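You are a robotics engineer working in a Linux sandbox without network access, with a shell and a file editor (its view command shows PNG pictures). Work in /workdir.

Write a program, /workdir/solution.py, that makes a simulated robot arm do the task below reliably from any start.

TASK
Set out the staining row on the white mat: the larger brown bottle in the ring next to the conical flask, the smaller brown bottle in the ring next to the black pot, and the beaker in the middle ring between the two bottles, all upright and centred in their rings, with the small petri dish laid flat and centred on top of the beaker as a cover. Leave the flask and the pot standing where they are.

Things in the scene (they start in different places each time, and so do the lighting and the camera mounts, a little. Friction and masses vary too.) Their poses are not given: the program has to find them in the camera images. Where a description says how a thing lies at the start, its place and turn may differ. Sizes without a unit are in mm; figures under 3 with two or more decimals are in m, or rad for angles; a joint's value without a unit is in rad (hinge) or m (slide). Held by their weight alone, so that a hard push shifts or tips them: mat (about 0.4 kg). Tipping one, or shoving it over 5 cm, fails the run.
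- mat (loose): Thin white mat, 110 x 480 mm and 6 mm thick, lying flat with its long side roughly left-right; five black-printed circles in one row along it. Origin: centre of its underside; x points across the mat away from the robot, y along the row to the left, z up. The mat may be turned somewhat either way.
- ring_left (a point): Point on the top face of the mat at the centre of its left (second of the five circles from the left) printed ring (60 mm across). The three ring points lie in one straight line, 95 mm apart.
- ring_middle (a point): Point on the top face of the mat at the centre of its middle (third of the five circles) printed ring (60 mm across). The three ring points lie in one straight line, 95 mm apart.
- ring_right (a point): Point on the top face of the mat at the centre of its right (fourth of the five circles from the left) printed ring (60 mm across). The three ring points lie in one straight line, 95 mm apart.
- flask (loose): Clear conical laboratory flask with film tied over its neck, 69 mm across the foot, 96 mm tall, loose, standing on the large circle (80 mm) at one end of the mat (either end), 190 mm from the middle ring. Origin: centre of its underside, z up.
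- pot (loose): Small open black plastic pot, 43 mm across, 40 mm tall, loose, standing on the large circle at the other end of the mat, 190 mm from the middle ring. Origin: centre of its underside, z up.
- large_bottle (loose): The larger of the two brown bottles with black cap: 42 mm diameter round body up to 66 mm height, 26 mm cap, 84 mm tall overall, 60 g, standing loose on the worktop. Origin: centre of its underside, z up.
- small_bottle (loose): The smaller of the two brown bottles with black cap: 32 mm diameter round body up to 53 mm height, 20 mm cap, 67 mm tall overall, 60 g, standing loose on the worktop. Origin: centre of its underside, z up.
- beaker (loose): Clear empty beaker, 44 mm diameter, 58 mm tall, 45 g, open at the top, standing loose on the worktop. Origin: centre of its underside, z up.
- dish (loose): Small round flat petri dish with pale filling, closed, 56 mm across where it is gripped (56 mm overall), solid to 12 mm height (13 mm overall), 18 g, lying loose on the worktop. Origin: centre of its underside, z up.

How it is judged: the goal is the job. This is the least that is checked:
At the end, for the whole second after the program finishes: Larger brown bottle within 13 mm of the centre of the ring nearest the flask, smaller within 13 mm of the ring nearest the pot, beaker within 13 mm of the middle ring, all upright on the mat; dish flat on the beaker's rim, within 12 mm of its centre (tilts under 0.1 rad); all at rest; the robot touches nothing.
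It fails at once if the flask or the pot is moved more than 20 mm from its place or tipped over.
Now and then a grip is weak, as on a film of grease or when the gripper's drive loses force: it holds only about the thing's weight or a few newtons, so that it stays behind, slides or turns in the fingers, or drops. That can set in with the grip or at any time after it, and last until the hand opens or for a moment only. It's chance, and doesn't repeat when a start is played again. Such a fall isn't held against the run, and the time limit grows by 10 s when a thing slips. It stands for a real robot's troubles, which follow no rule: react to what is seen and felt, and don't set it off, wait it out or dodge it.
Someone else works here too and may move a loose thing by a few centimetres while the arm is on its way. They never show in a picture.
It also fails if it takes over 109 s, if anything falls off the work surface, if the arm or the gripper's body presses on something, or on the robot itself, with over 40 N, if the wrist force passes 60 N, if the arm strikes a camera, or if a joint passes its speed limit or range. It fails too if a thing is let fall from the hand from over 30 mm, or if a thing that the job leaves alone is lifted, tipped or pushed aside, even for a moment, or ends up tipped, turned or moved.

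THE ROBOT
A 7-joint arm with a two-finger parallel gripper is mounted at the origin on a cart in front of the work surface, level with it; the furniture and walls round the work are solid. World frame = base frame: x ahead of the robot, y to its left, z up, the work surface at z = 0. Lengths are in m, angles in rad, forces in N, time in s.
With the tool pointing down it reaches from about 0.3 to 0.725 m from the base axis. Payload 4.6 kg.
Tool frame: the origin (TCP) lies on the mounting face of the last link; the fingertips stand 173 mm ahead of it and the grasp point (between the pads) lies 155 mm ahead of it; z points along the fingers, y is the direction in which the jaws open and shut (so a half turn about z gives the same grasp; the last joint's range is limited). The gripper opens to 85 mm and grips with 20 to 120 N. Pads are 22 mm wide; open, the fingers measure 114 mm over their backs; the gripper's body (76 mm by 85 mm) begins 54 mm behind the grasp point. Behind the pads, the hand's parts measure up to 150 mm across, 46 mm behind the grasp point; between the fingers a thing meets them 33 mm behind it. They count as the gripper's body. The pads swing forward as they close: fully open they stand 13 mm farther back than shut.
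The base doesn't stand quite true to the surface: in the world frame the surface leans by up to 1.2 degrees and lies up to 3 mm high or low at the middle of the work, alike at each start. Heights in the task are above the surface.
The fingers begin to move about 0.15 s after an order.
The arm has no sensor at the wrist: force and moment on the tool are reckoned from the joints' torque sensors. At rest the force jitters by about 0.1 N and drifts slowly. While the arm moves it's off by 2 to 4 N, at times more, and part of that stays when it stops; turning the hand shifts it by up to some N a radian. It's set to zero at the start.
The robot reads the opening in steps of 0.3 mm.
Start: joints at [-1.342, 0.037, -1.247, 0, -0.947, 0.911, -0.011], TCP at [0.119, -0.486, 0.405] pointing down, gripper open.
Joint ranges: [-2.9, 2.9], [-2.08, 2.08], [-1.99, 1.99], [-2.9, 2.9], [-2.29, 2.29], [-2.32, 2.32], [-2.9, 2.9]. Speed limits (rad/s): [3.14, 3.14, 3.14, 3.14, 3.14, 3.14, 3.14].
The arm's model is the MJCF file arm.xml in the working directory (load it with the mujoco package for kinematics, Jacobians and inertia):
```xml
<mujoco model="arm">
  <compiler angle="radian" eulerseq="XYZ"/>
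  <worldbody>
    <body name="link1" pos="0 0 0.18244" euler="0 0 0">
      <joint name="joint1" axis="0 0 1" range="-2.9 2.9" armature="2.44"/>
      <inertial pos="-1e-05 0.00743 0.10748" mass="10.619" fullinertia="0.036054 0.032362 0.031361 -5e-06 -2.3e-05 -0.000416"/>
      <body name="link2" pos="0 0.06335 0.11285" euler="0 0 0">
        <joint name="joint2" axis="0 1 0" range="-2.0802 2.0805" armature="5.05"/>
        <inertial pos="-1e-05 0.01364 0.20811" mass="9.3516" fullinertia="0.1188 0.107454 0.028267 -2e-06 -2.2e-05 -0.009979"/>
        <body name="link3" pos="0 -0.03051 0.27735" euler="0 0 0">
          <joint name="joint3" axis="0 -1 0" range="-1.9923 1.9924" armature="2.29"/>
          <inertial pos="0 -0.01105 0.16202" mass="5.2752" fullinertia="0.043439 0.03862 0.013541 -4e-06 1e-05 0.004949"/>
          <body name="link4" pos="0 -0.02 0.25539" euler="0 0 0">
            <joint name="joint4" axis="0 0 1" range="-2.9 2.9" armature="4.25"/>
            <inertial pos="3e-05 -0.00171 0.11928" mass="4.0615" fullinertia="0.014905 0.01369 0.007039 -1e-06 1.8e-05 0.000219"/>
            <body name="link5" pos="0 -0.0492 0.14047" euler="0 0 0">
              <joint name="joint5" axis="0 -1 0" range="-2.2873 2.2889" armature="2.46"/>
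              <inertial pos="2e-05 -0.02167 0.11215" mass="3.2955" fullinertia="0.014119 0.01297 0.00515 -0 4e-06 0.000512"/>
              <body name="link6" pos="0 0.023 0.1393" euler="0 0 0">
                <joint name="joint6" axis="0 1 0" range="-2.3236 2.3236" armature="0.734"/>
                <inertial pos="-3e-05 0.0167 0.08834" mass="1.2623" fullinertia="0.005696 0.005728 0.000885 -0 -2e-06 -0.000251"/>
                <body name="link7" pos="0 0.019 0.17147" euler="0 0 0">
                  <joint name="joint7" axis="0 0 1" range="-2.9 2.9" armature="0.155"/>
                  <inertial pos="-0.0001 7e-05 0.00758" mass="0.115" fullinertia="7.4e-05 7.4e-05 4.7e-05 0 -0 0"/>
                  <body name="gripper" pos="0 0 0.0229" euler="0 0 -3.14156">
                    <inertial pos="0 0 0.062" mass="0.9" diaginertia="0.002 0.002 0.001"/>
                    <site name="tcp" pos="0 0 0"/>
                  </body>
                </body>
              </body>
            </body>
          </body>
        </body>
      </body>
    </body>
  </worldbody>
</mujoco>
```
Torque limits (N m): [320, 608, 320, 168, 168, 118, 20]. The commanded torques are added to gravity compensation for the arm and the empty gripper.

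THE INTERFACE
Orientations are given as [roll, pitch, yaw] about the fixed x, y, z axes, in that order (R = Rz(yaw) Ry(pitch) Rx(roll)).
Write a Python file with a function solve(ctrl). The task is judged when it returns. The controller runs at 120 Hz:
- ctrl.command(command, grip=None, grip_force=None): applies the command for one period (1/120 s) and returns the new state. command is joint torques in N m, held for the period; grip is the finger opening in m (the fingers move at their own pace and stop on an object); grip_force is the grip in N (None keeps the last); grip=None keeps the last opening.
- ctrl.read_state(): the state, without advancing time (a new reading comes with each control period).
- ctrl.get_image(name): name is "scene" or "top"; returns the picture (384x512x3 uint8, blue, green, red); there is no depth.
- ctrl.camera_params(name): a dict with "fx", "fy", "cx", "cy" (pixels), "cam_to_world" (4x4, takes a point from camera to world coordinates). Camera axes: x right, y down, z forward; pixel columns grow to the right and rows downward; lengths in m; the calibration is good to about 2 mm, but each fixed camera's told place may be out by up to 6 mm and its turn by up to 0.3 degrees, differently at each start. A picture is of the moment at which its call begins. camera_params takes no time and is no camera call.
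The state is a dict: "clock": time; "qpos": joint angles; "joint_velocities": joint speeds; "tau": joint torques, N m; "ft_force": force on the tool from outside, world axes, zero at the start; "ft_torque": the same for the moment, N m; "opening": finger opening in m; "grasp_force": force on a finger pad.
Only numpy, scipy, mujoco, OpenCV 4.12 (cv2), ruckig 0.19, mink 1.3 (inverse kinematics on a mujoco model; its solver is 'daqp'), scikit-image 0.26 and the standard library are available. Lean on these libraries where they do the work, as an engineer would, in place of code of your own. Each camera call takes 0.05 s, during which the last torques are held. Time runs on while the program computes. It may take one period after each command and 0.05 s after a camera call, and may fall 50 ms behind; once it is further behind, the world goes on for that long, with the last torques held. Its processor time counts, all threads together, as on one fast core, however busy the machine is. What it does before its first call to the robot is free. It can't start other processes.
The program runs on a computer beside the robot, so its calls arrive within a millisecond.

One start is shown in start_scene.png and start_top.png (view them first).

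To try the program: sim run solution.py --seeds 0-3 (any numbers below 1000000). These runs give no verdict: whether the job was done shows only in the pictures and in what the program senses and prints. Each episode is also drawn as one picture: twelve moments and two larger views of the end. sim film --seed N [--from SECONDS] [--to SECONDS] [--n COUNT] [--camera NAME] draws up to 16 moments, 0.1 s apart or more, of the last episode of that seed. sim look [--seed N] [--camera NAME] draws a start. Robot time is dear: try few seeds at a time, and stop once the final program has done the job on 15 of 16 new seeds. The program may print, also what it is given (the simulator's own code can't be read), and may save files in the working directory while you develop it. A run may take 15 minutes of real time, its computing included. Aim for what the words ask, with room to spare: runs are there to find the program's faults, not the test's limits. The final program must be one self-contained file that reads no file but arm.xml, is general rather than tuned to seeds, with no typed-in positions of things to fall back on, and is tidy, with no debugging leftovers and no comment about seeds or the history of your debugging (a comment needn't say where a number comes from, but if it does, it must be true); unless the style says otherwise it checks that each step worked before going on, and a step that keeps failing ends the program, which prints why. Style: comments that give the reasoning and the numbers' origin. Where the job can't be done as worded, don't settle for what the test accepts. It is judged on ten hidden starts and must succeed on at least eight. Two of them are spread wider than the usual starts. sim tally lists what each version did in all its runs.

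View /workdir/start_scene.png

View /workdir/start_top.png

```bash
cd /workdir; ls -la; cat arm.xml | head -5; sim --help; nproc; python3 -V
```

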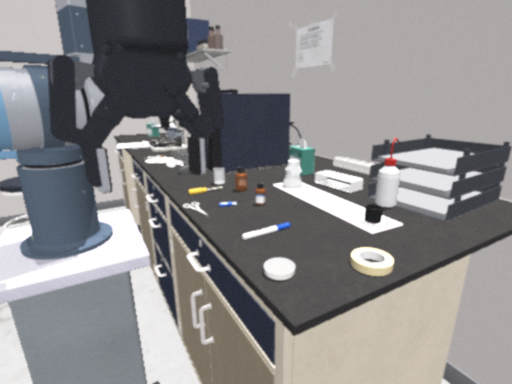

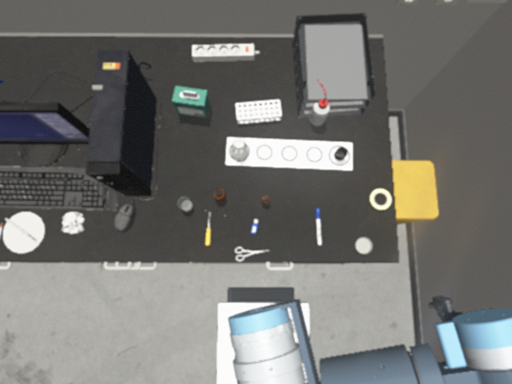

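```text
total 564
drwxr-xr-x  3 agent agent   4096 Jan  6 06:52 .
drwxr-xr-x 23 root  root    4096 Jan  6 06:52 ..
-rw-r--r--  1 agent agent   2417 Jan  1  1970 arm.xml
drwxr-xr-x  2 agent agent   4096 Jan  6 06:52 pics
-rw-r--r--  1 agent agent 294465 Jan  1  1970 start_scene.png
-rw-r--r--  1 agent agent 265209 Jan  1  1970 start_top.png
<mujoco model="arm">
  <compiler angle="radian" eulerseq="XYZ"/>
  <worldbody>
    <body name="link1" pos="0 0 0.18244" euler="0 0 0">
      <joint name="joint1" axis="0 0 1" range="-2.9 2.9" armature="2.44"/>
usage: sim [-h] {run,look,film,tally} ...

positional arguments:
  {run,look,film,tally}

options:
  -h, --help            show this help message and exit
4
Python 3.13.15
```

```bash
cd /workdir; sim run --help; sim look --help; sim film --help; sim tally; ls pics; python3 -c "
import cv2
for n in ['top','scene']:
    i=cv2.imread(f'start_{n}.png'); print(i.shape)
    cv2.imwrite(f'/tmp/{n}.png',cv2.resize(i,None,fx=3,fy=3,interpolation=cv2.INTER_CUBIC))
"; pip list 2>/dev/null
```

View /tmp/top.png

View /tmp/scene.png

```text
usage: sim run [-h] [--seeds SEEDS] [--film] program

positional arguments:
  program

options:
  -h, --help     show this help message and exit
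  --seeds SEEDS
  --film
usage: sim look [-h] [--seed SEED] [--camera CAMERA]

options:
  -h, --help       show this help message and exit
  --seed SEED
  --camera CAMERA
usage: sim film [-h] [--seed SEED] [--from START] [--to STOP] [--n N]
                [--camera CAMERA]

options:
  -h, --help       show this help message and exit
  --seed SEED
  --from START
  --to STOP
  --n N
  --camera CAMERA
no runs yet
(384, 512, 3)
(384, 512, 3)
```

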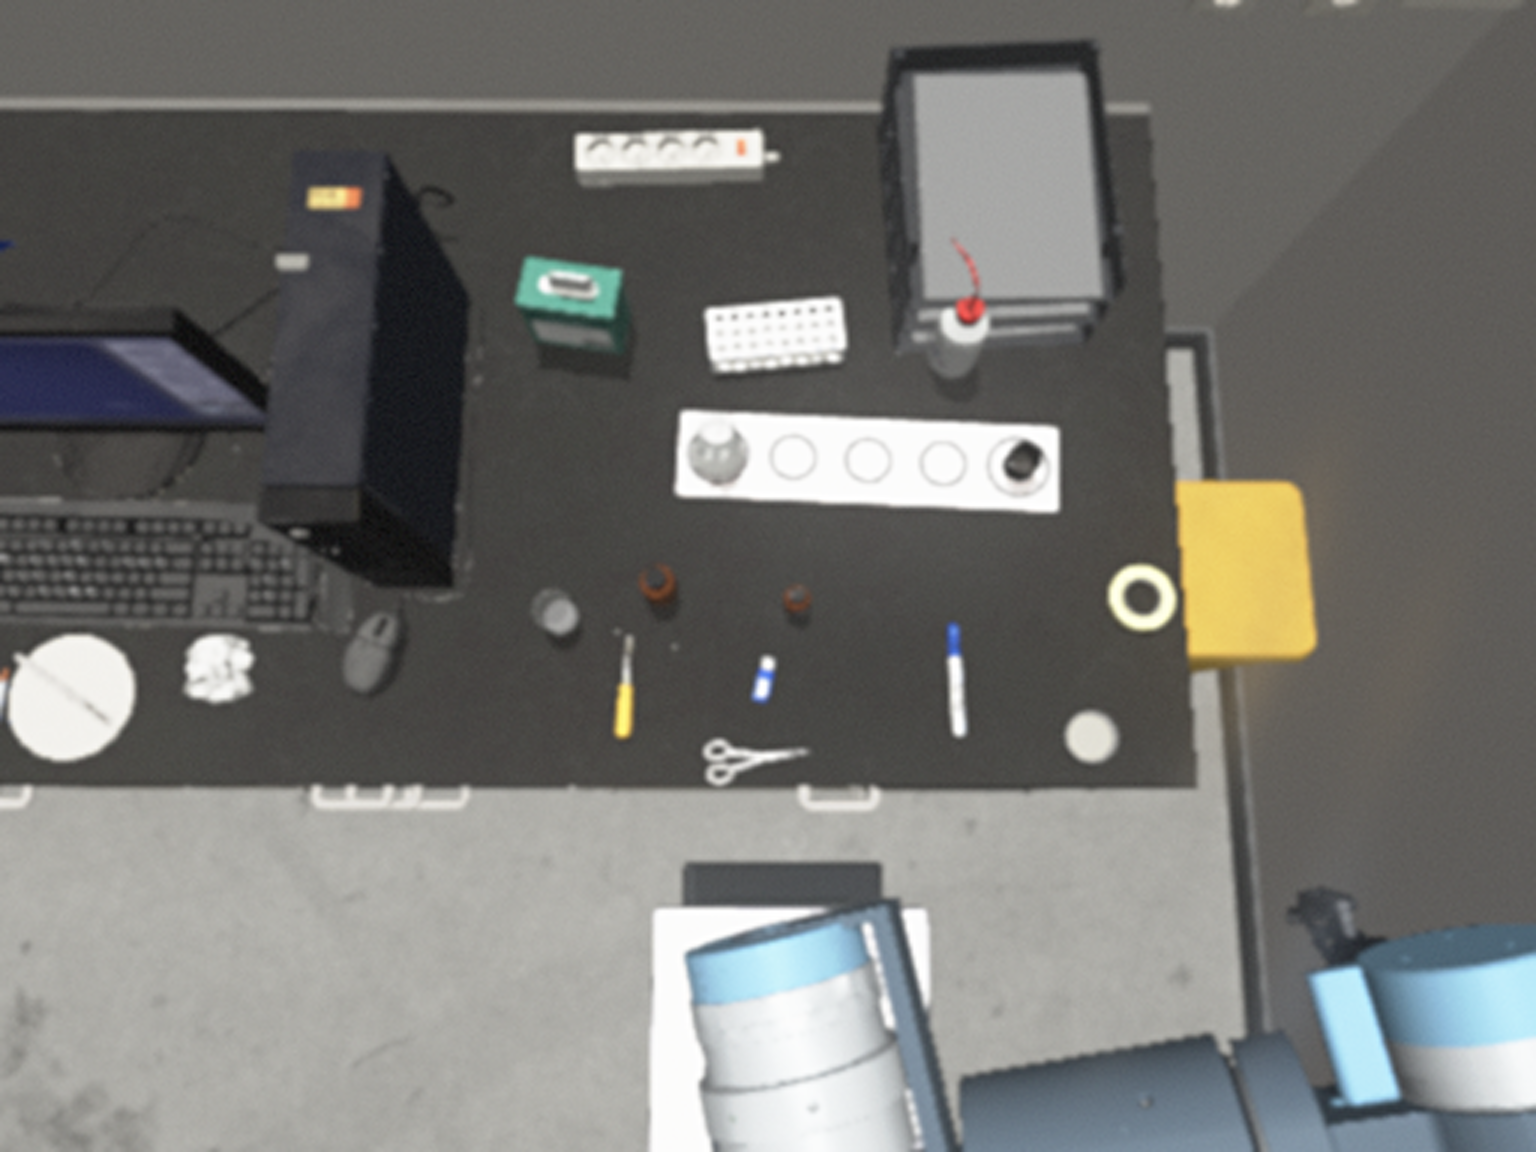

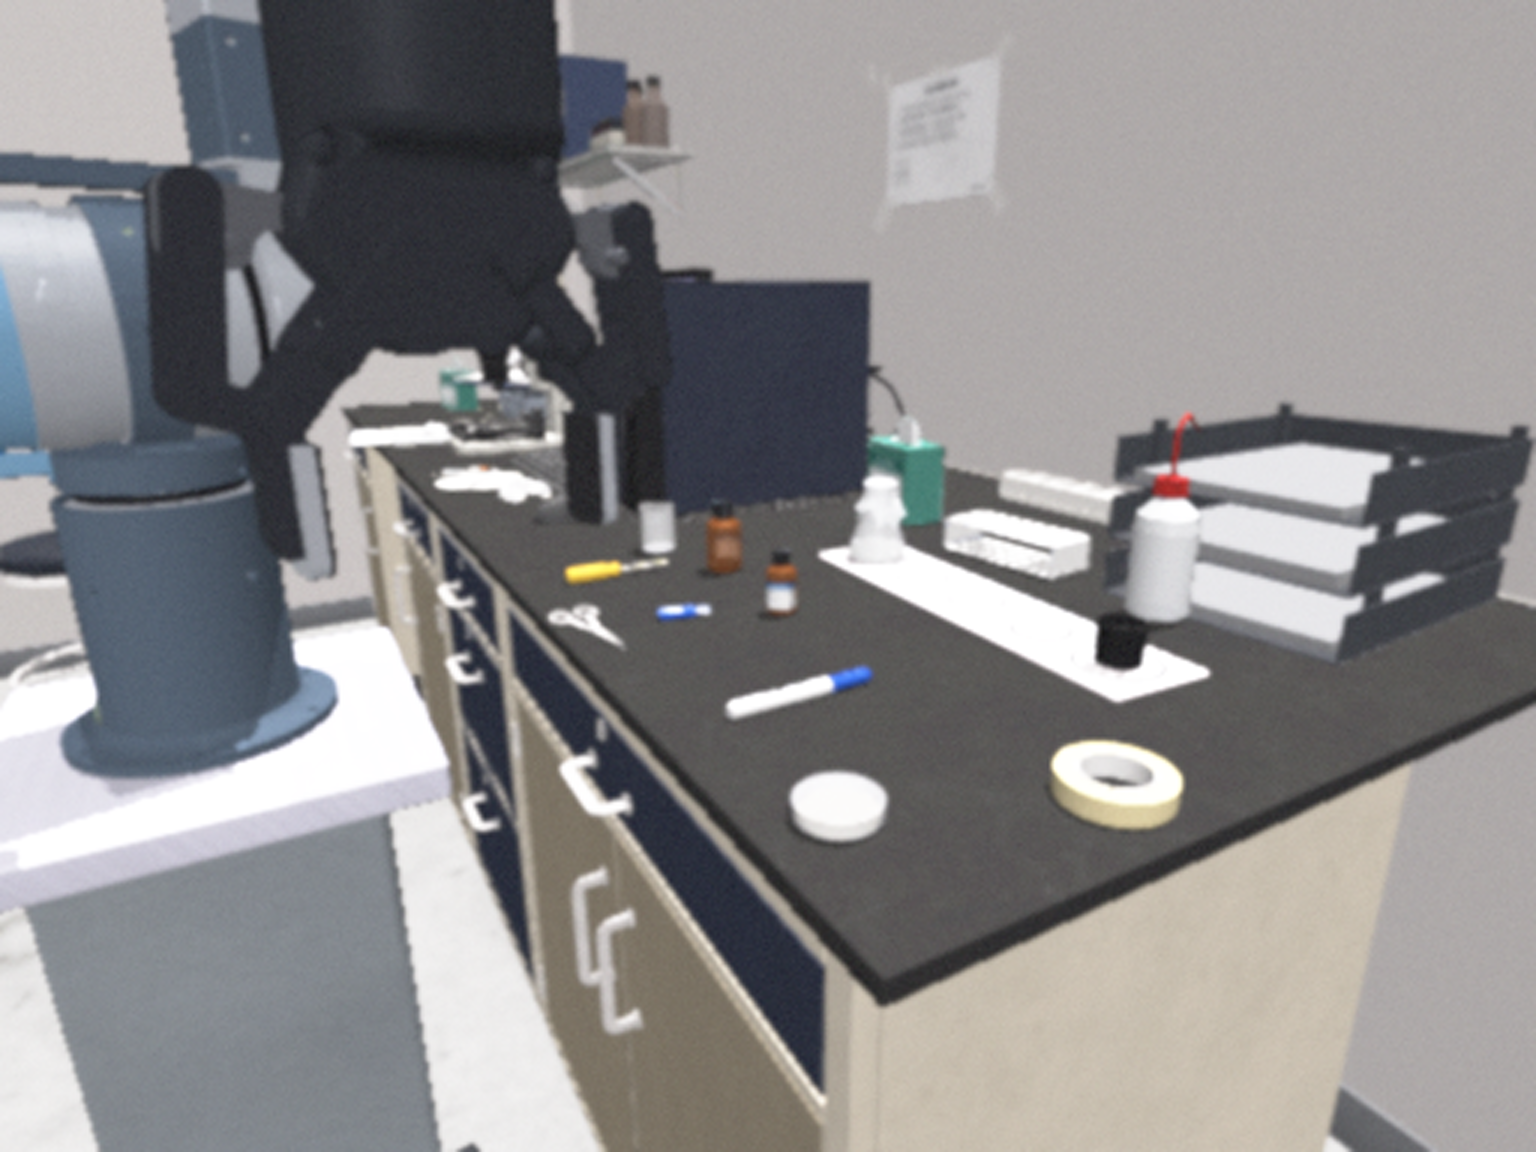

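```bash
cd /workdir; time sim look --seed 1; sim look --seed 1 --camera top; ls -la pics
```

```text
picture: /workdir/pics/look_1.png
picture: /workdir/pics/look_2.png
total 564
drwxr-xr-x 2 agent agent   4096 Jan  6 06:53 .
drwxr-xr-x 3 agent agent   4096 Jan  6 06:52 ..
-rw-r--r-- 1 agent agent 295913 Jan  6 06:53 look_1.png
-rw-r--r-- 1 agent agent 267976 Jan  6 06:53 look_2.png

real	0m23.263s
user	0m0.027s
sys	0m0.012s
```

```bash
cd /workdir; mkdir -p looks; cp pics/look_1.png looks/s1_scene.png; cp pics/look_2.png looks/s1_top.png
for s in 2 3 4 5 6 7 8 9 10 11 12; do for c in top scene; do p=$(sim look --seed $s --camera $c | awk '{print $2}'); cp $p looks/s${s}_$c.png; done; done
python3 -c "
import cv2,numpy as np
for c in ['top','scene']:
    ims=[cv2.imread(f'looks/s{s}_{c}.png') for s in range(1,13)]
    print(ims[0].shape)
    cv2.imwrite(f'/tmp/m_{c}.png',np.vstack([np.hstack(ims[i:i+3]) for i in range(0,12,3)]))
"
```

View /tmp/m_top.png

View /tmp/m_scene.png

```text
(384, 512, 3)
(384, 512, 3)
```

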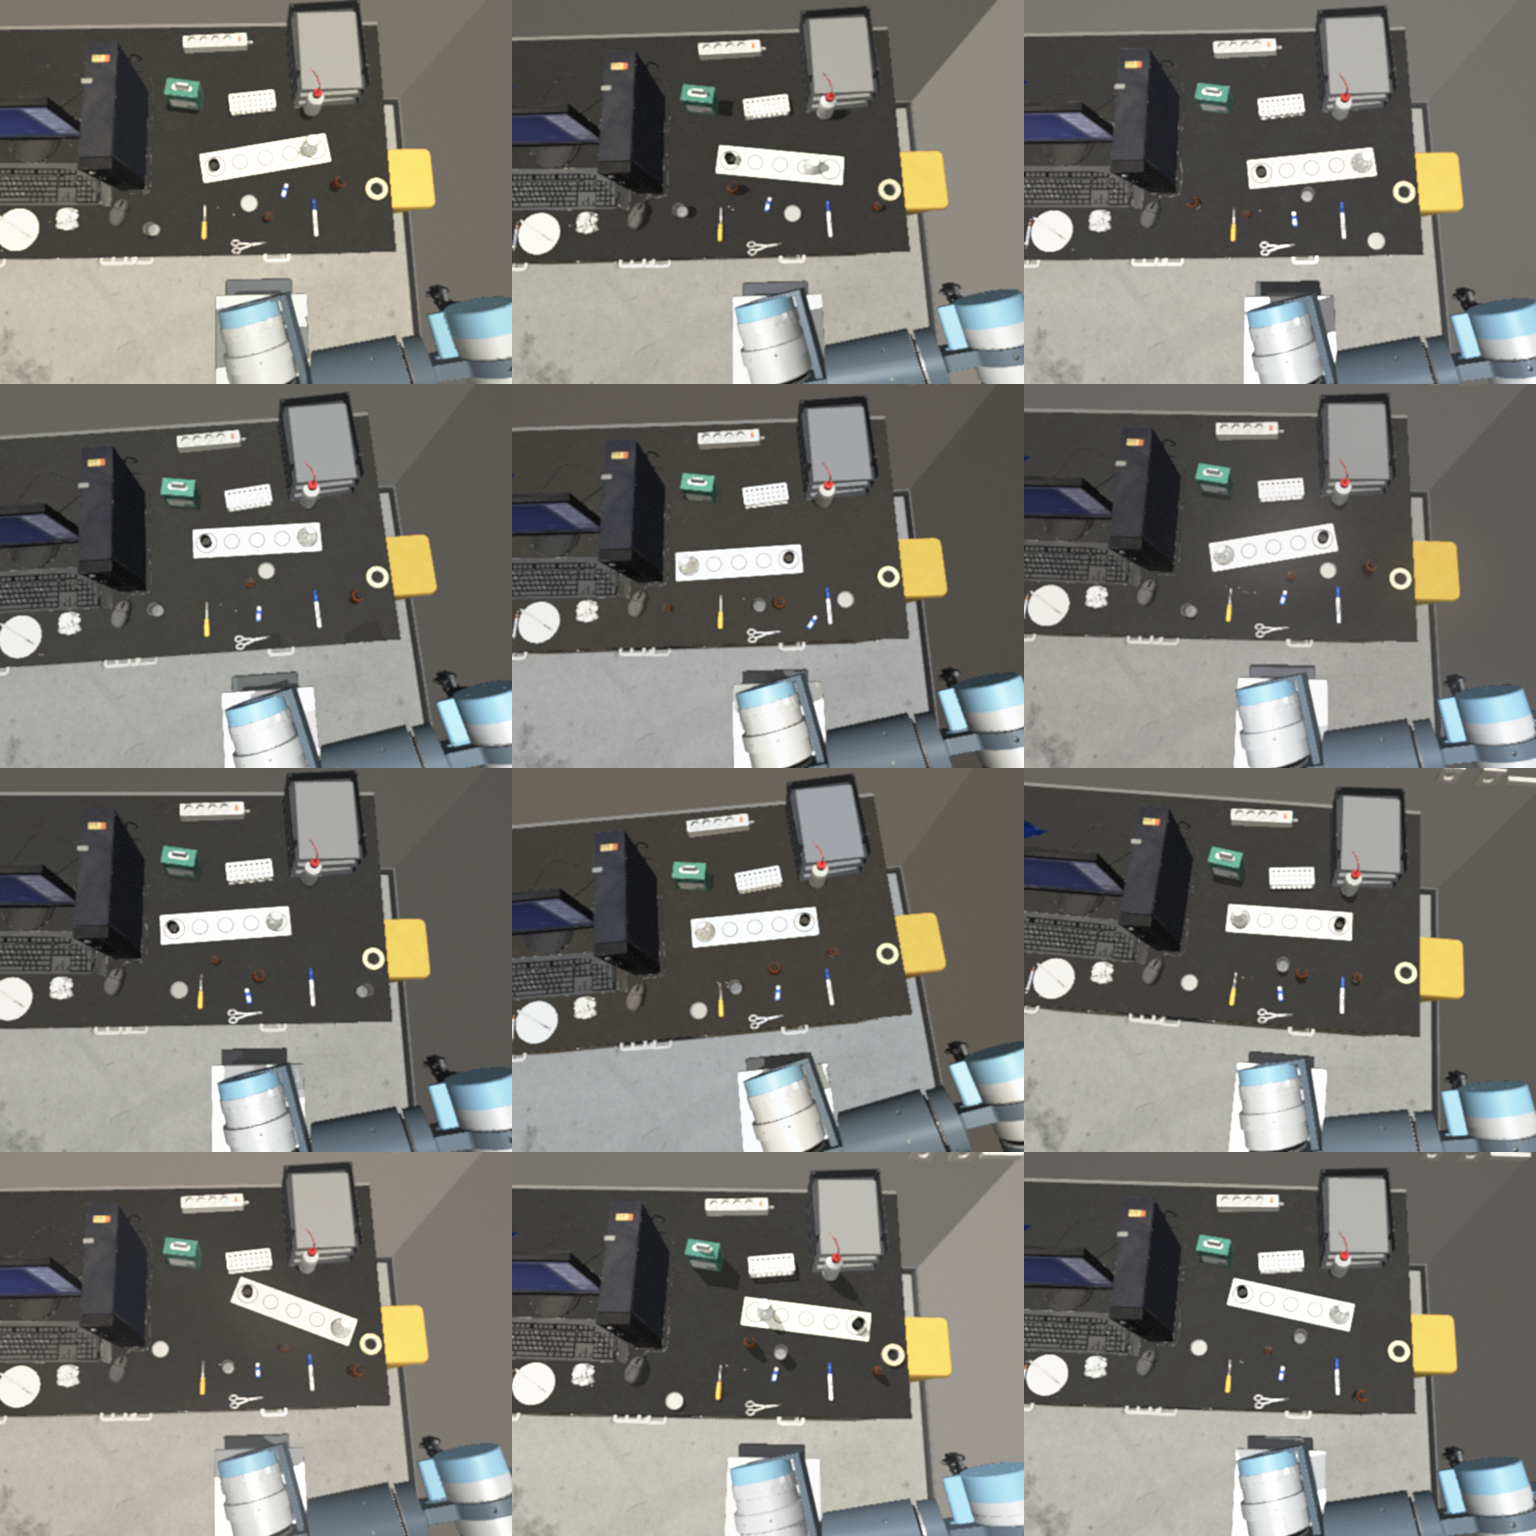

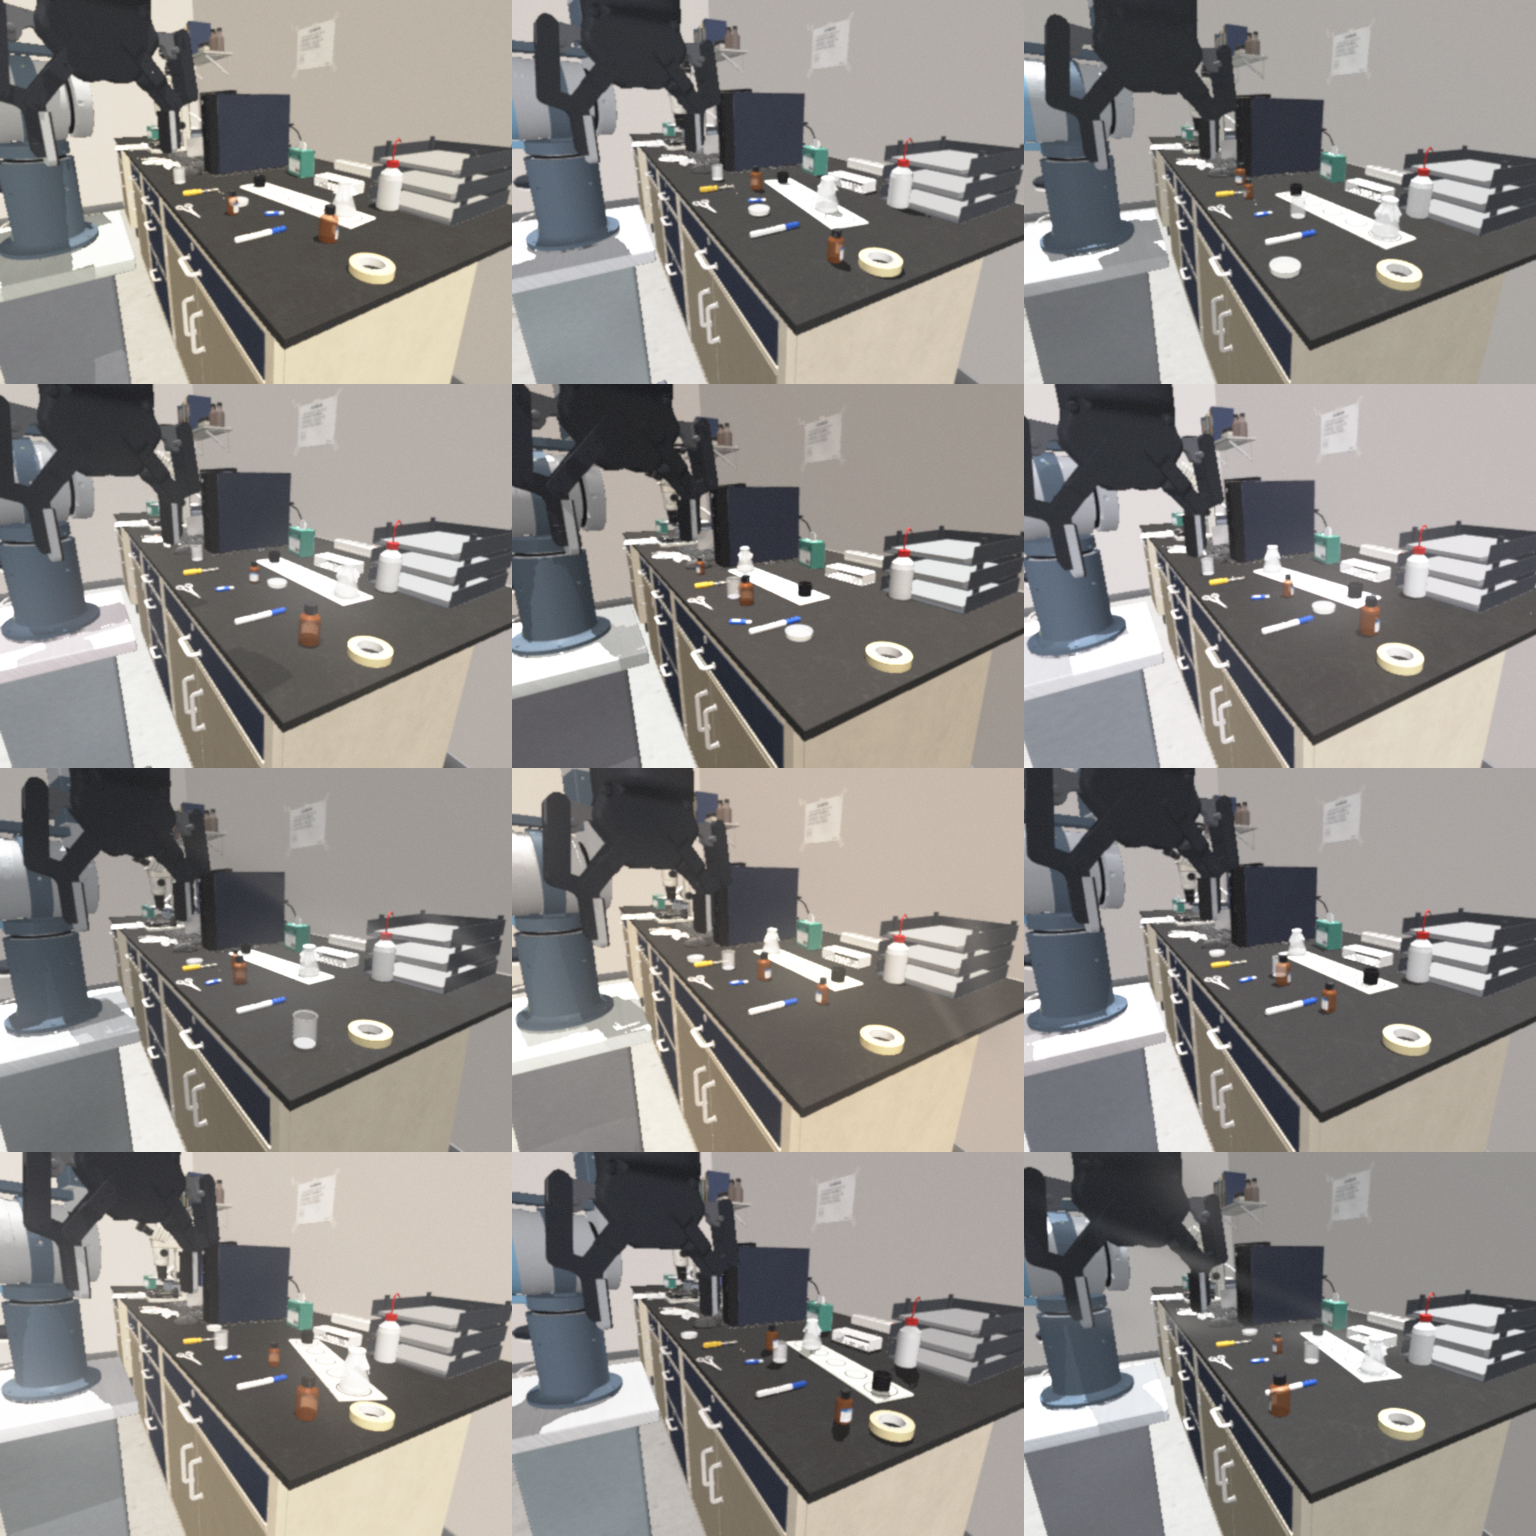

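```bash
cd /workdir; python3 -c "
import cv2,numpy as np
ims=[cv2.resize(cv2.imread(f'looks/s{s}_top.png')[120:270,130:410],None,fx=3.5,fy=3.5,interpolation=cv2.INTER_CUBIC) for s in (1,2,11,10,3,8)]
cv2.imwrite('/tmp/a.png',np.vstack([np.hstack(ims[i:i+2]) for i in range(0,6,2)]))
"
mkdir -p data; cat > probe0.py <<'E'
import numpy as np, pickle, time, os
def solve(ctrl):
    d={}
    for n in ('top','scene'):
        d[n+'_p']=ctrl.camera_params(n)
        print(n,d[n+'_p'])
    print(ctrl.read_state())
    for n in ('top','scene'):
        d[n]=[ctrl.get_image(n) for _ in range(3)]
    print(ctrl.read_state())
    k=len(os.listdir('data'))
    pickle.dump(d,open(f'data/p{k}.pkl','wb'))
E
time sim run probe0.py --seeds 2
```

View /tmp/a.png

```text
seed 2: ran (1.6 s)
  peaks (forces smoothed over 0.04 s; joint_speed as a share of its limit): {'wrist_N': 0.02, 'joint_speed': 0.0}
  printed:
    top {'fx': 365.6088828784708, 'fy': 365.6088828784708, 'cx': 256.85505719302006, 'cy': 194.6757280023655, 'cam_to_world': array([[-0.02879631, -0.97862714,  0.20361654,  0.24034184],
           [-0.99941599,  0.03193678,  0.0121538 ,  0.0028019 ],
           [-0.0183969 , -0.20314764, -0.97897528,  1.34875899],
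           [ 0.        ,  0.        ,  0.        ,  1.        ]])}
    scene {'fx': 301.6649679535725, 'fy': 301.6649679535725, 'cx': 257.8467035915356, 'cy': 191.25678639965298, 'cam_to_world': array([[ 0.87920658, -0.12237219,  0.46045721,  0.08230138],
           [-0.47635001, -0.24463967,  0.84453662, -0.78237315],
           [ 0.0092983 , -0.96186095, -0.2733808 ,  0.28741185],
           [ 0.        ,  0.        ,  0.        ,  1.        ]])}
    {'clock': 0.0, 'qpos': array([-1.34228638e+00,  3.71811208e-02, -1.24720366e+00,  6.21776189e-05,
           -9.47193193e-01,  9.10705311e-01, -1.12984292e-02]), 'joint_velocities': array([ 4.30315096e-04,  2.46009469e-04,  4.18556158e-04, -5.31342338e-04,
            3.30305975e-04,  1.89455349e-04,  9.09054367e-05]), 'tau': array([-6.67753117e-01, -4.99889906e+01,  4.82186061e+01, -2.54110679e+00,
            5.35622190e+00, -1.73799828e-02, -7.77707639e-04]), 'ft_force': array([0., 0., 0.]), 'ft_torque': array([ 0.00077944,  0.00406637, -0.0022147 ]), 'grasp_force': 0.0, 'opening': 0.08543999999999999}
    {'clock': 0.3, 'qpos': array([-1.34229523e+00,  3.71820322e-02, -1.24720730e+00,  6.68755086e-05,
           -9.47198430e-01,  9.10696558e-01, -1.12996136e-02]), 'joint_velocities': array([-2.94271405e-04, -1.10214065e-04, -1.43758944e-04, -5.01963240e-05,
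           -5.21442818e-05, -3.11041734e-05, -1.70250844e-04]), 'tau': array([-6.51940370e-01, -5.02186355e+01,  4.84121867e+01, -2.54340532e+00,
            5.35623786e+00, -1.06188141e-02,  6.55847324e-03]), 'ft_force': array([ 0.0168104 , -0.07955161, -0.03031963]), 'ft_torque': array([0.00212935, 0.0023129 , 0.00314386]), 'grasp_force': 0.0, 'opening': 0.08543999999999999}
1 run

real	0m6.476s
user	0m0.025s
sys	0m0.013s
```

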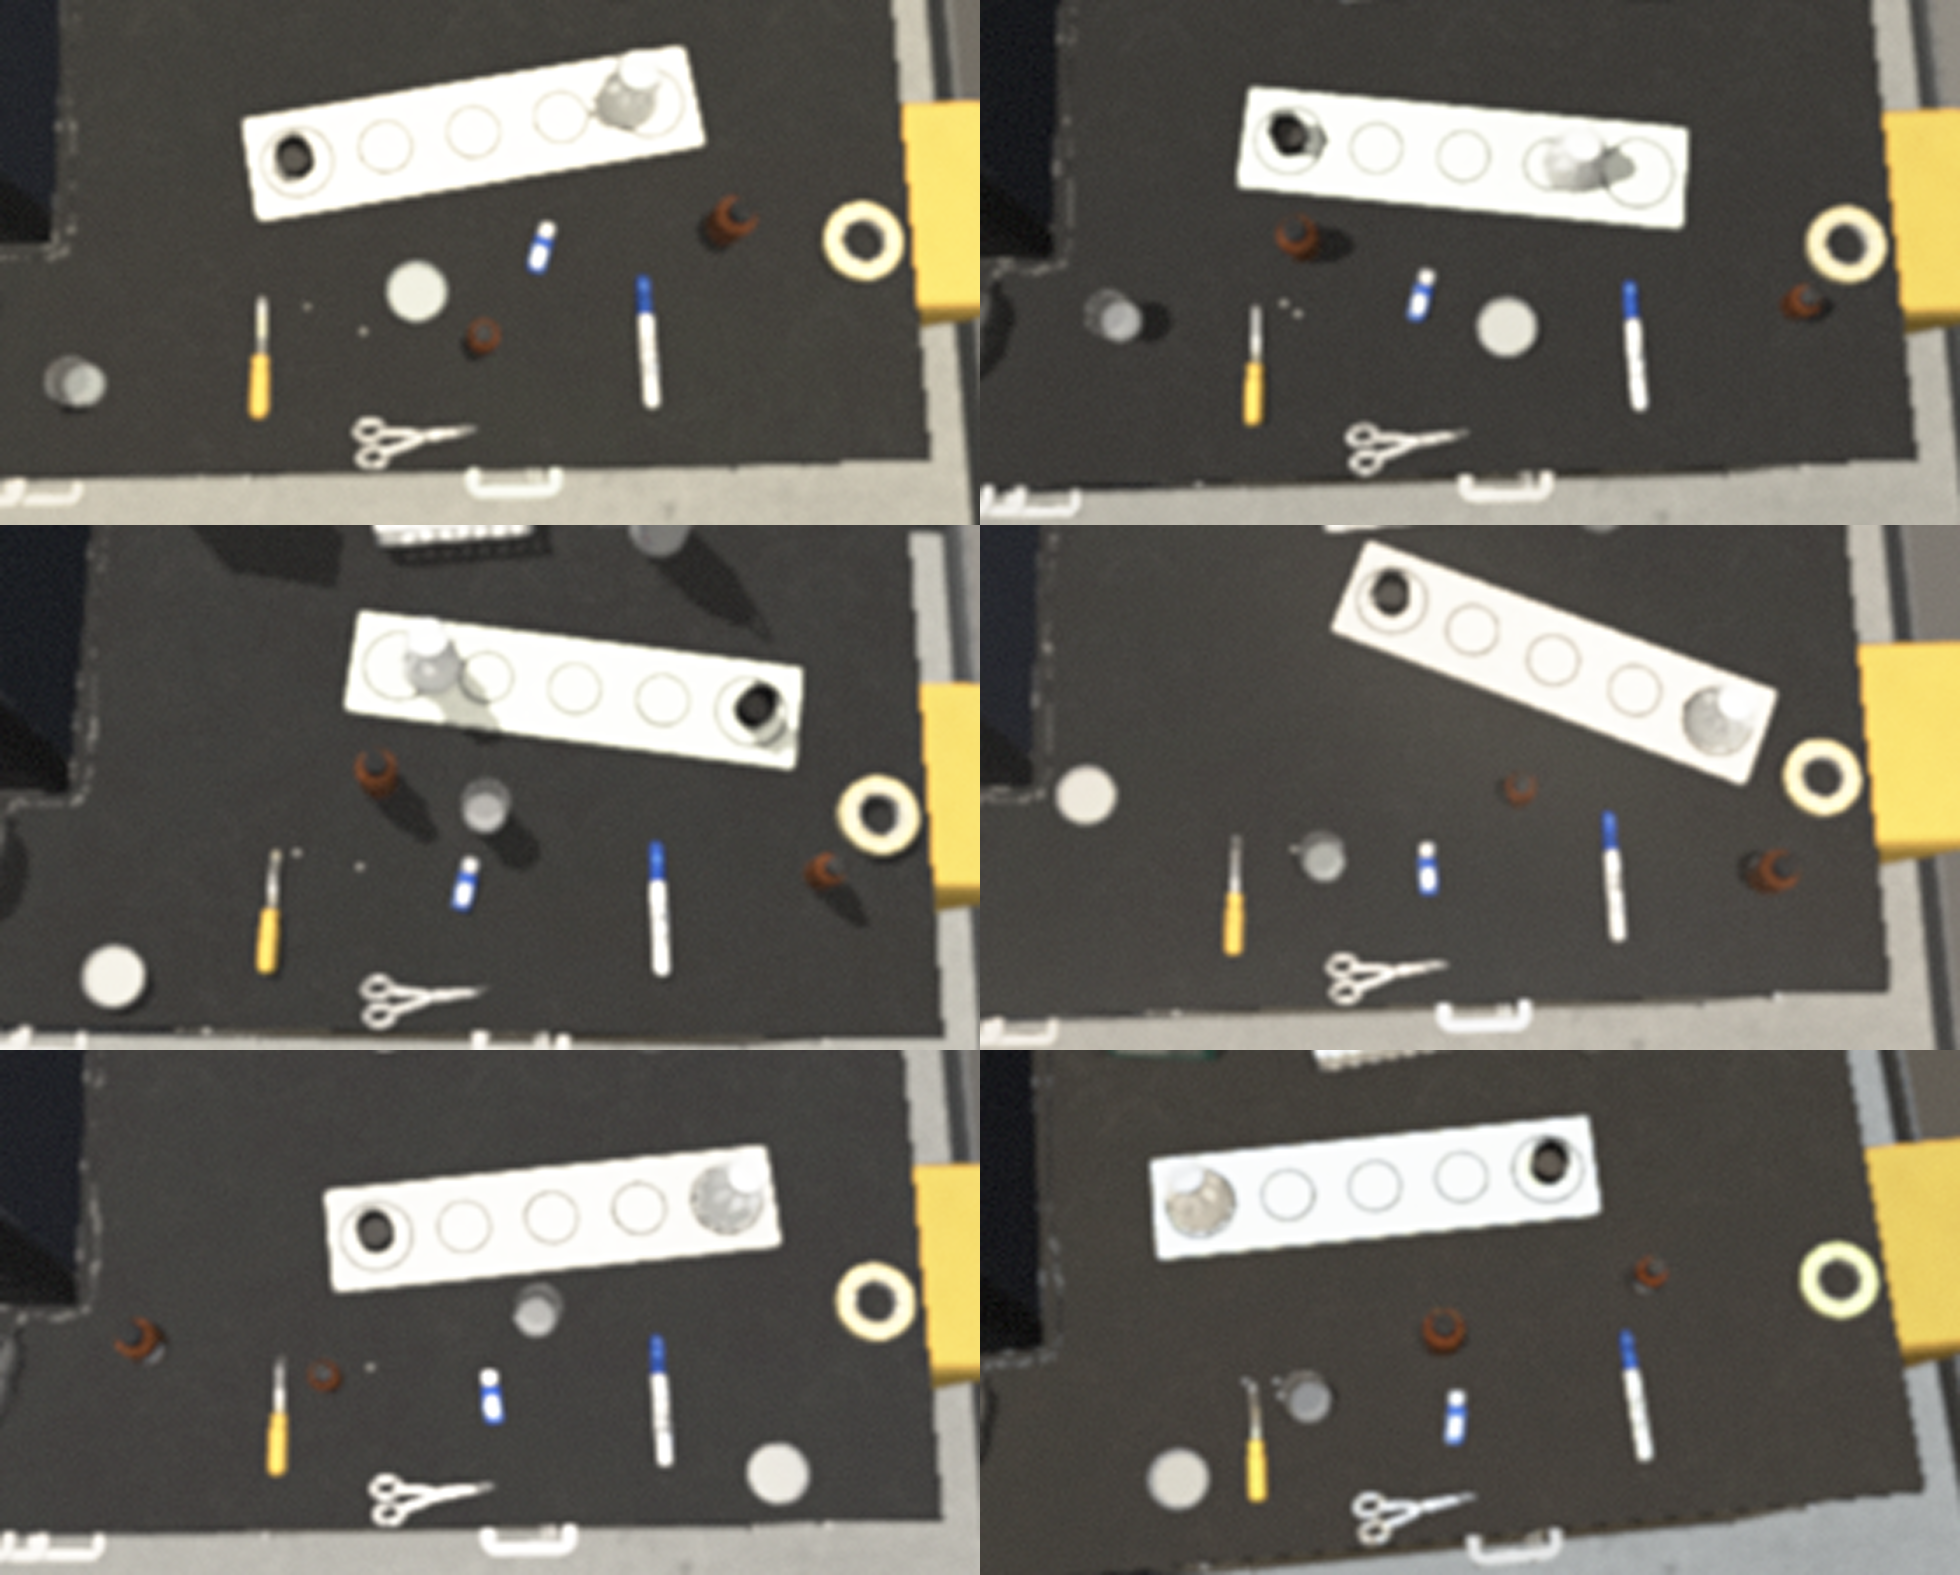

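```bash
cd /workdir; ls pics; python3 -c "
import cv2,numpy as np,pickle
d=pickle.load(open('data/p0.pkl','rb'))
a=[cv2.resize(i[130:200,195:345],None,fx=6,fy=6,interpolation=cv2.INTER_CUBIC) for i in (d['top'][0],d['top'][2],cv2.imread('looks/s2_top.png'))]
b=[cv2.resize(i[165:235,230:380],None,fx=6,fy=6,interpolation=cv2.INTER_CUBIC) for i in (d['scene'][0],d['scene'][2],cv2.imread('looks/s2_scene.png'))]
cv2.imwrite('/tmp/a.png',np.hstack([np.vstack(a),np.vstack(b)]))
print(np.std(d['top'][0].astype(float)-d['top'][1])/1.414)
"
```

View /tmp/a.png

```text
look_1.png
look_10.png
look_11.png
look_12.png
look_13.png
look_14.png
look_15.png
look_16.png
look_17.png
look_18.png
look_19.png
look_2.png
look_20.png
look_21.png
look_22.png
look_23.png
look_24.png
look_3.png
look_4.png
look_5.png
look_6.png
look_7.png
look_8.png
look_9.png
1.2820251198806512
```

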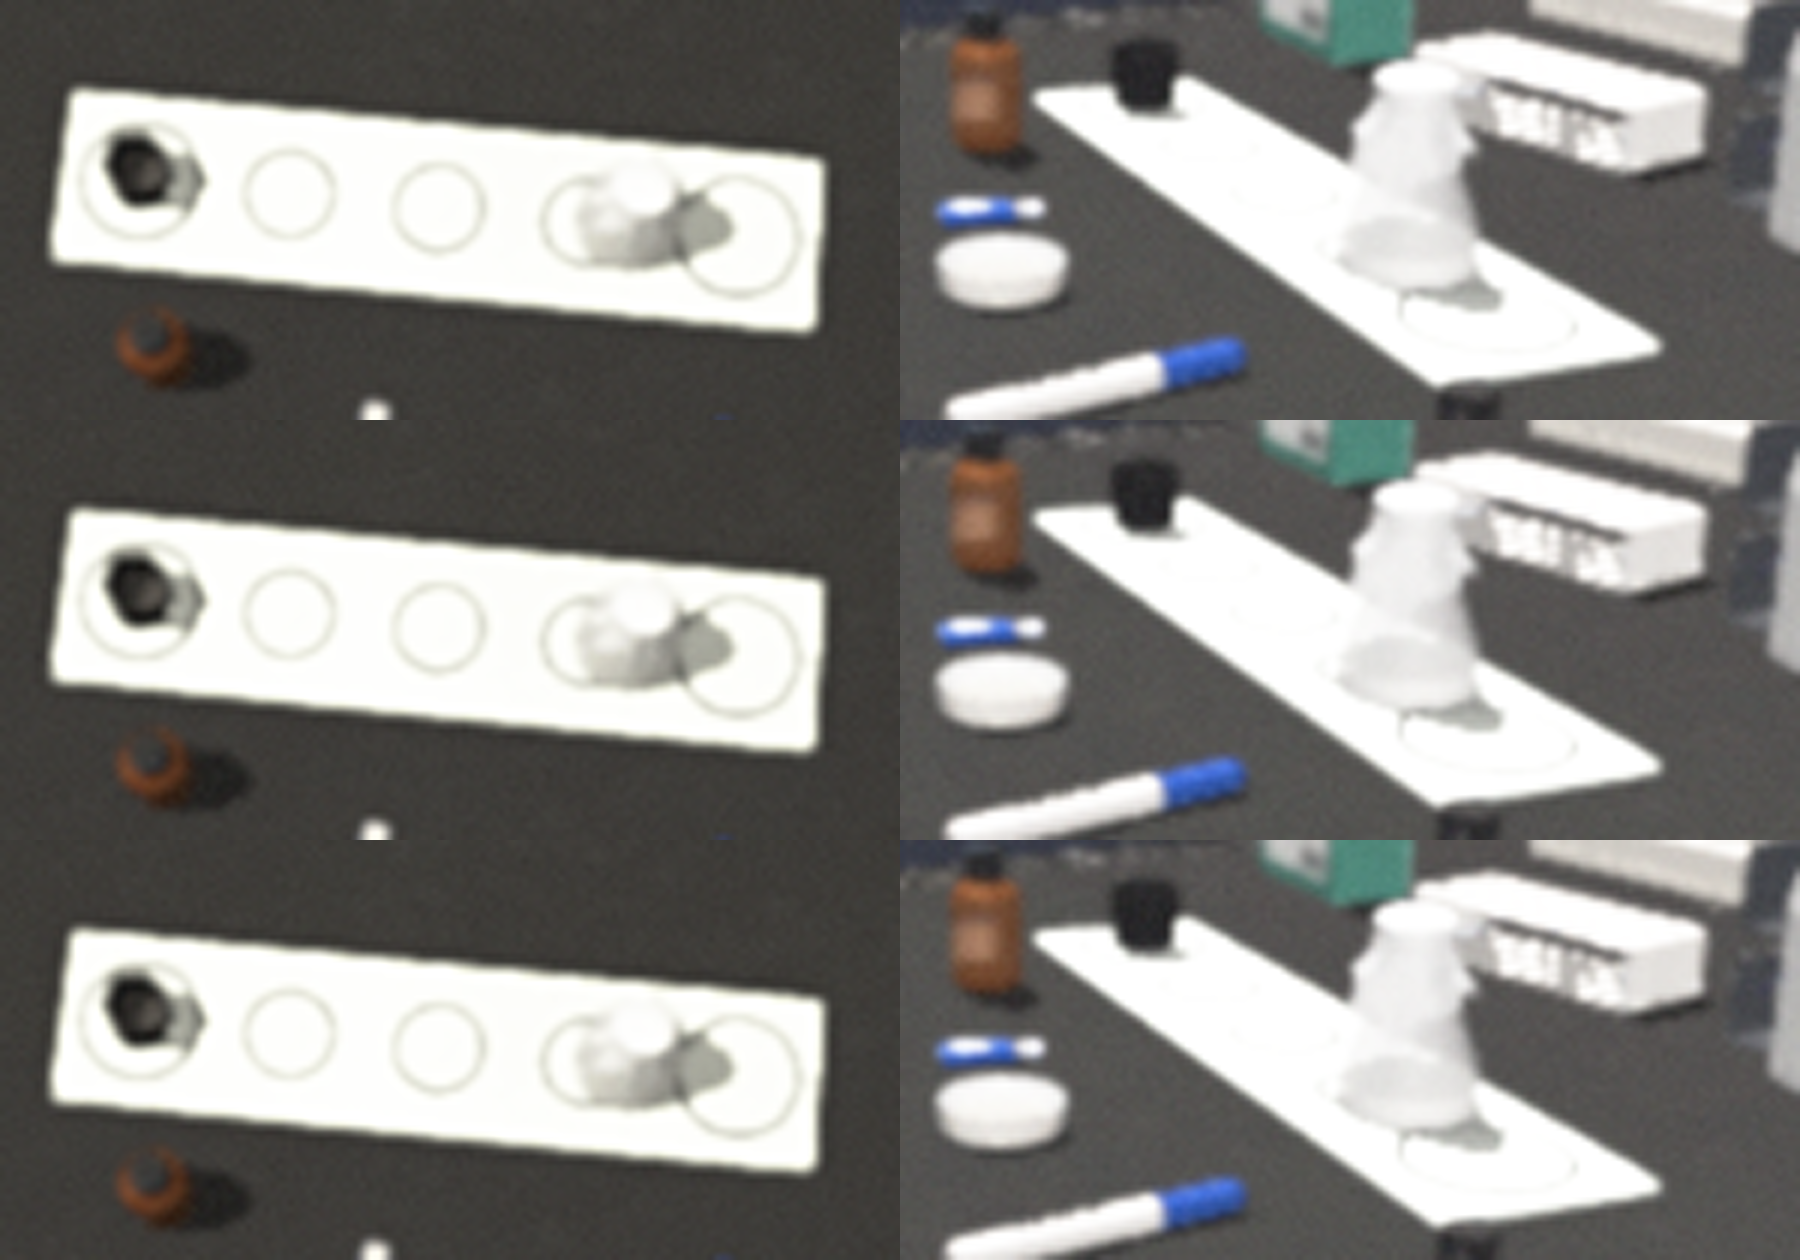

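```bash
cd /workdir; rm data/*; cat > probe0.py <<'E'
import numpy as np, pickle, time, os
def solve(ctrl):
    d={}
    for n in ('top','scene'):
        d[n+'_p']=ctrl.camera_params(n)
        d[n]=[ctrl.get_image(n)]
    pickle.dump(d,open(f'data/p_{time.time():.3f}.pkl','wb'))
E
for s in $(seq 0 29); do sim run probe0.py --seeds $s | head -1; mv data/p_* data/s$s.pkl; done; ls data; ls pics | grep -v look
```

```bash
cd /workdir; cat > /tmp/k.py <<'E'
import mujoco, numpy as np, mink, time
np.set_printoptions(precision=3,suppress=True)
m=mujoco.MjModel.from_xml_path('arm.xml'); d=mujoco.MjData(m)
q0=np.array([-1.342, 0.037, -1.247, 0, -0.947, 0.911, -0.011])
d.qpos[:]=q0; mujoco.mj_forward(m,d)
print(d.xpos, d.site_xpos, d.site_xmat.reshape(3,3))
M=np.zeros((7,7)); mujoco.mj_fullM(m,M,d.qM) if hasattr(d,'qM') else None; print(M); print(mujoco.__version__)
c=mink.Configuration(m); c.update(q0)
t=mink.FrameTask('tcp','site',1.,1.,lm_damping=0); p=mink.PostureTask(m,[0,1e-2,1e-2,1e-2,1e-2,1e-2,0]); p.set_target(q0)
for r in (0.3,0.4,0.5,0.6,0.7,0.75,0.78):
  for z in (0.17,0.35):
    R=np.array([[0,1,0],[1,0,0],[0,0,-1.]])
    t.set_target(mink.SE3.from_rotation_and_translation(mink.SO3.from_matrix(R),np.array([r,0,z])))
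    t0=time.time()
    for i in range(200):
        v=mink.solve_ik(c,[t,p],0.01,'daqp',damping=1e-3); c.integrate_inplace(v*0.3,0.01)
    print(r,z,c.q,np.linalg.norm(t.compute_error(c)).round(5),(time.time()-t0)/200)
E
python3 /tmp/k.py
```

```text
seed 0: ran (1.4 s)
seed 1: ran (1.4 s)
seed 2: ran (1.4 s)
seed 3: ran (1.4 s)
seed 4: ran (1.4 s)
seed 5: ran (1.4 s)
seed 6: ran (1.4 s)
seed 7: ran (1.4 s)
seed 8: ran (1.47 s, 0.07 s of it while the program computed)
seed 9: ran (1.4 s)
seed 10: ran (1.4 s)
seed 11: ran (1.4 s)
seed 12: ran (1.45 s, 0.05 s of it while the program computed)
seed 13: ran (1.4 s)
seed 14: ran (1.4 s)
seed 15: ran (1.4 s)
seed 16: ran (1.48 s, 0.08 s of it while the program computed)
seed 17: ran (1.48 s, 0.08 s of it while the program computed)
seed 18: ran (1.4 s)
seed 19: ran (1.4 s)
seed 20: ran (1.4 s)
seed 21: ran (1.4 s)
seed 22: ran (1.47 s, 0.07 s of it while the program computed)
seed 23: ran (1.48 s, 0.08 s of it while the program computed)
seed 24: ran (1.45 s, 0.05 s of it while the program computed)
seed 25: ran (1.4 s)
seed 26: ran (1.4 s)
seed 27: ran (1.4 s)
seed 28: ran (1.4 s)
seed 29: ran (1.4 s)
s0.pkl
s1.pkl
s10.pkl
s11.pkl
s12.pkl
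s13.pkl
s14.pkl
s15.pkl
s16.pkl
s17.pkl
s18.pkl
s19.pkl
s2.pkl
s20.pkl
s21.pkl
s22.pkl
s23.pkl
s24.pkl
s25.pkl
s26.pkl
s27.pkl
s28.pkl
s29.pkl
s3.pkl
s4.pkl
s5.pkl
s6.pkl
s7.pkl
s8.pkl
s9.pkl
```

```text
[[ 0.     0.     0.   ]
 [ 0.     0.     0.182]
 [ 0.062  0.014  0.295]
 [ 0.034 -0.003  0.572]
 [ 0.07  -0.246  0.645]
 [ 0.053 -0.388  0.684]
 [ 0.1   -0.49   0.599]
 [ 0.119 -0.486  0.428]
 [ 0.119 -0.486  0.405]] [[ 0.119 -0.486  0.405]] [[ 0.237 -0.971 -0.   ]
 [-0.971 -0.237  0.   ]
 [-0.    -0.    -1.   ]]
Traceback (most recent call last):
  File "/tmp/k.py", line 7, in <module>
    M=np.zeros((7,7)); mujoco.mj_fullM(m,M,d.qM) if hasattr(d,'qM') else None; print(M); print(mujoco.__version__)
                       ~~~~~~~~~~~~~~~^^^^^^^^^^
TypeError: mj_fullM(): incompatible function arguments. The following argument types are supported:
    1. (m: mujoco._structs.MjModel, d: mujoco._structs.MjData, dst: typing.Annotated[numpy.typing.NDArray[numpy.float64], "[m, n]", "flags.writeable", "flags.c_contiguous"]) -> None

Invoked with: <mujoco._structs.MjModel object at 0x7f9250fbb7b0>, array([[0., 0., 0., 0., 0., 0., 0.],
       [0., 0., 0., 0., 0., 0., 0.],
       [0., 0., 0., 0., 0., 0., 0.],
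       [0., 0., 0., 0., 0., 0., 0.],
       [0., 0., 0., 0., 0., 0., 0.],
       [0., 0., 0., 0., 0., 0., 0.],
       [0., 0., 0., 0., 0., 0., 0.]]), array([ 4.662,  9.206, -0.153,  4.402, -2.304, -0.001,  4.494, -0.119,
        0.142,  0.46 ,  2.701, -0.016,  0.359, -0.147,  0.011,  0.814,
       -0.111, -0.001, -0.071, -0.03 ,  0.002,  0.156, -0.   ,  0.   ,
       -0.   ,  0.   ,  0.   , -0.001])
```

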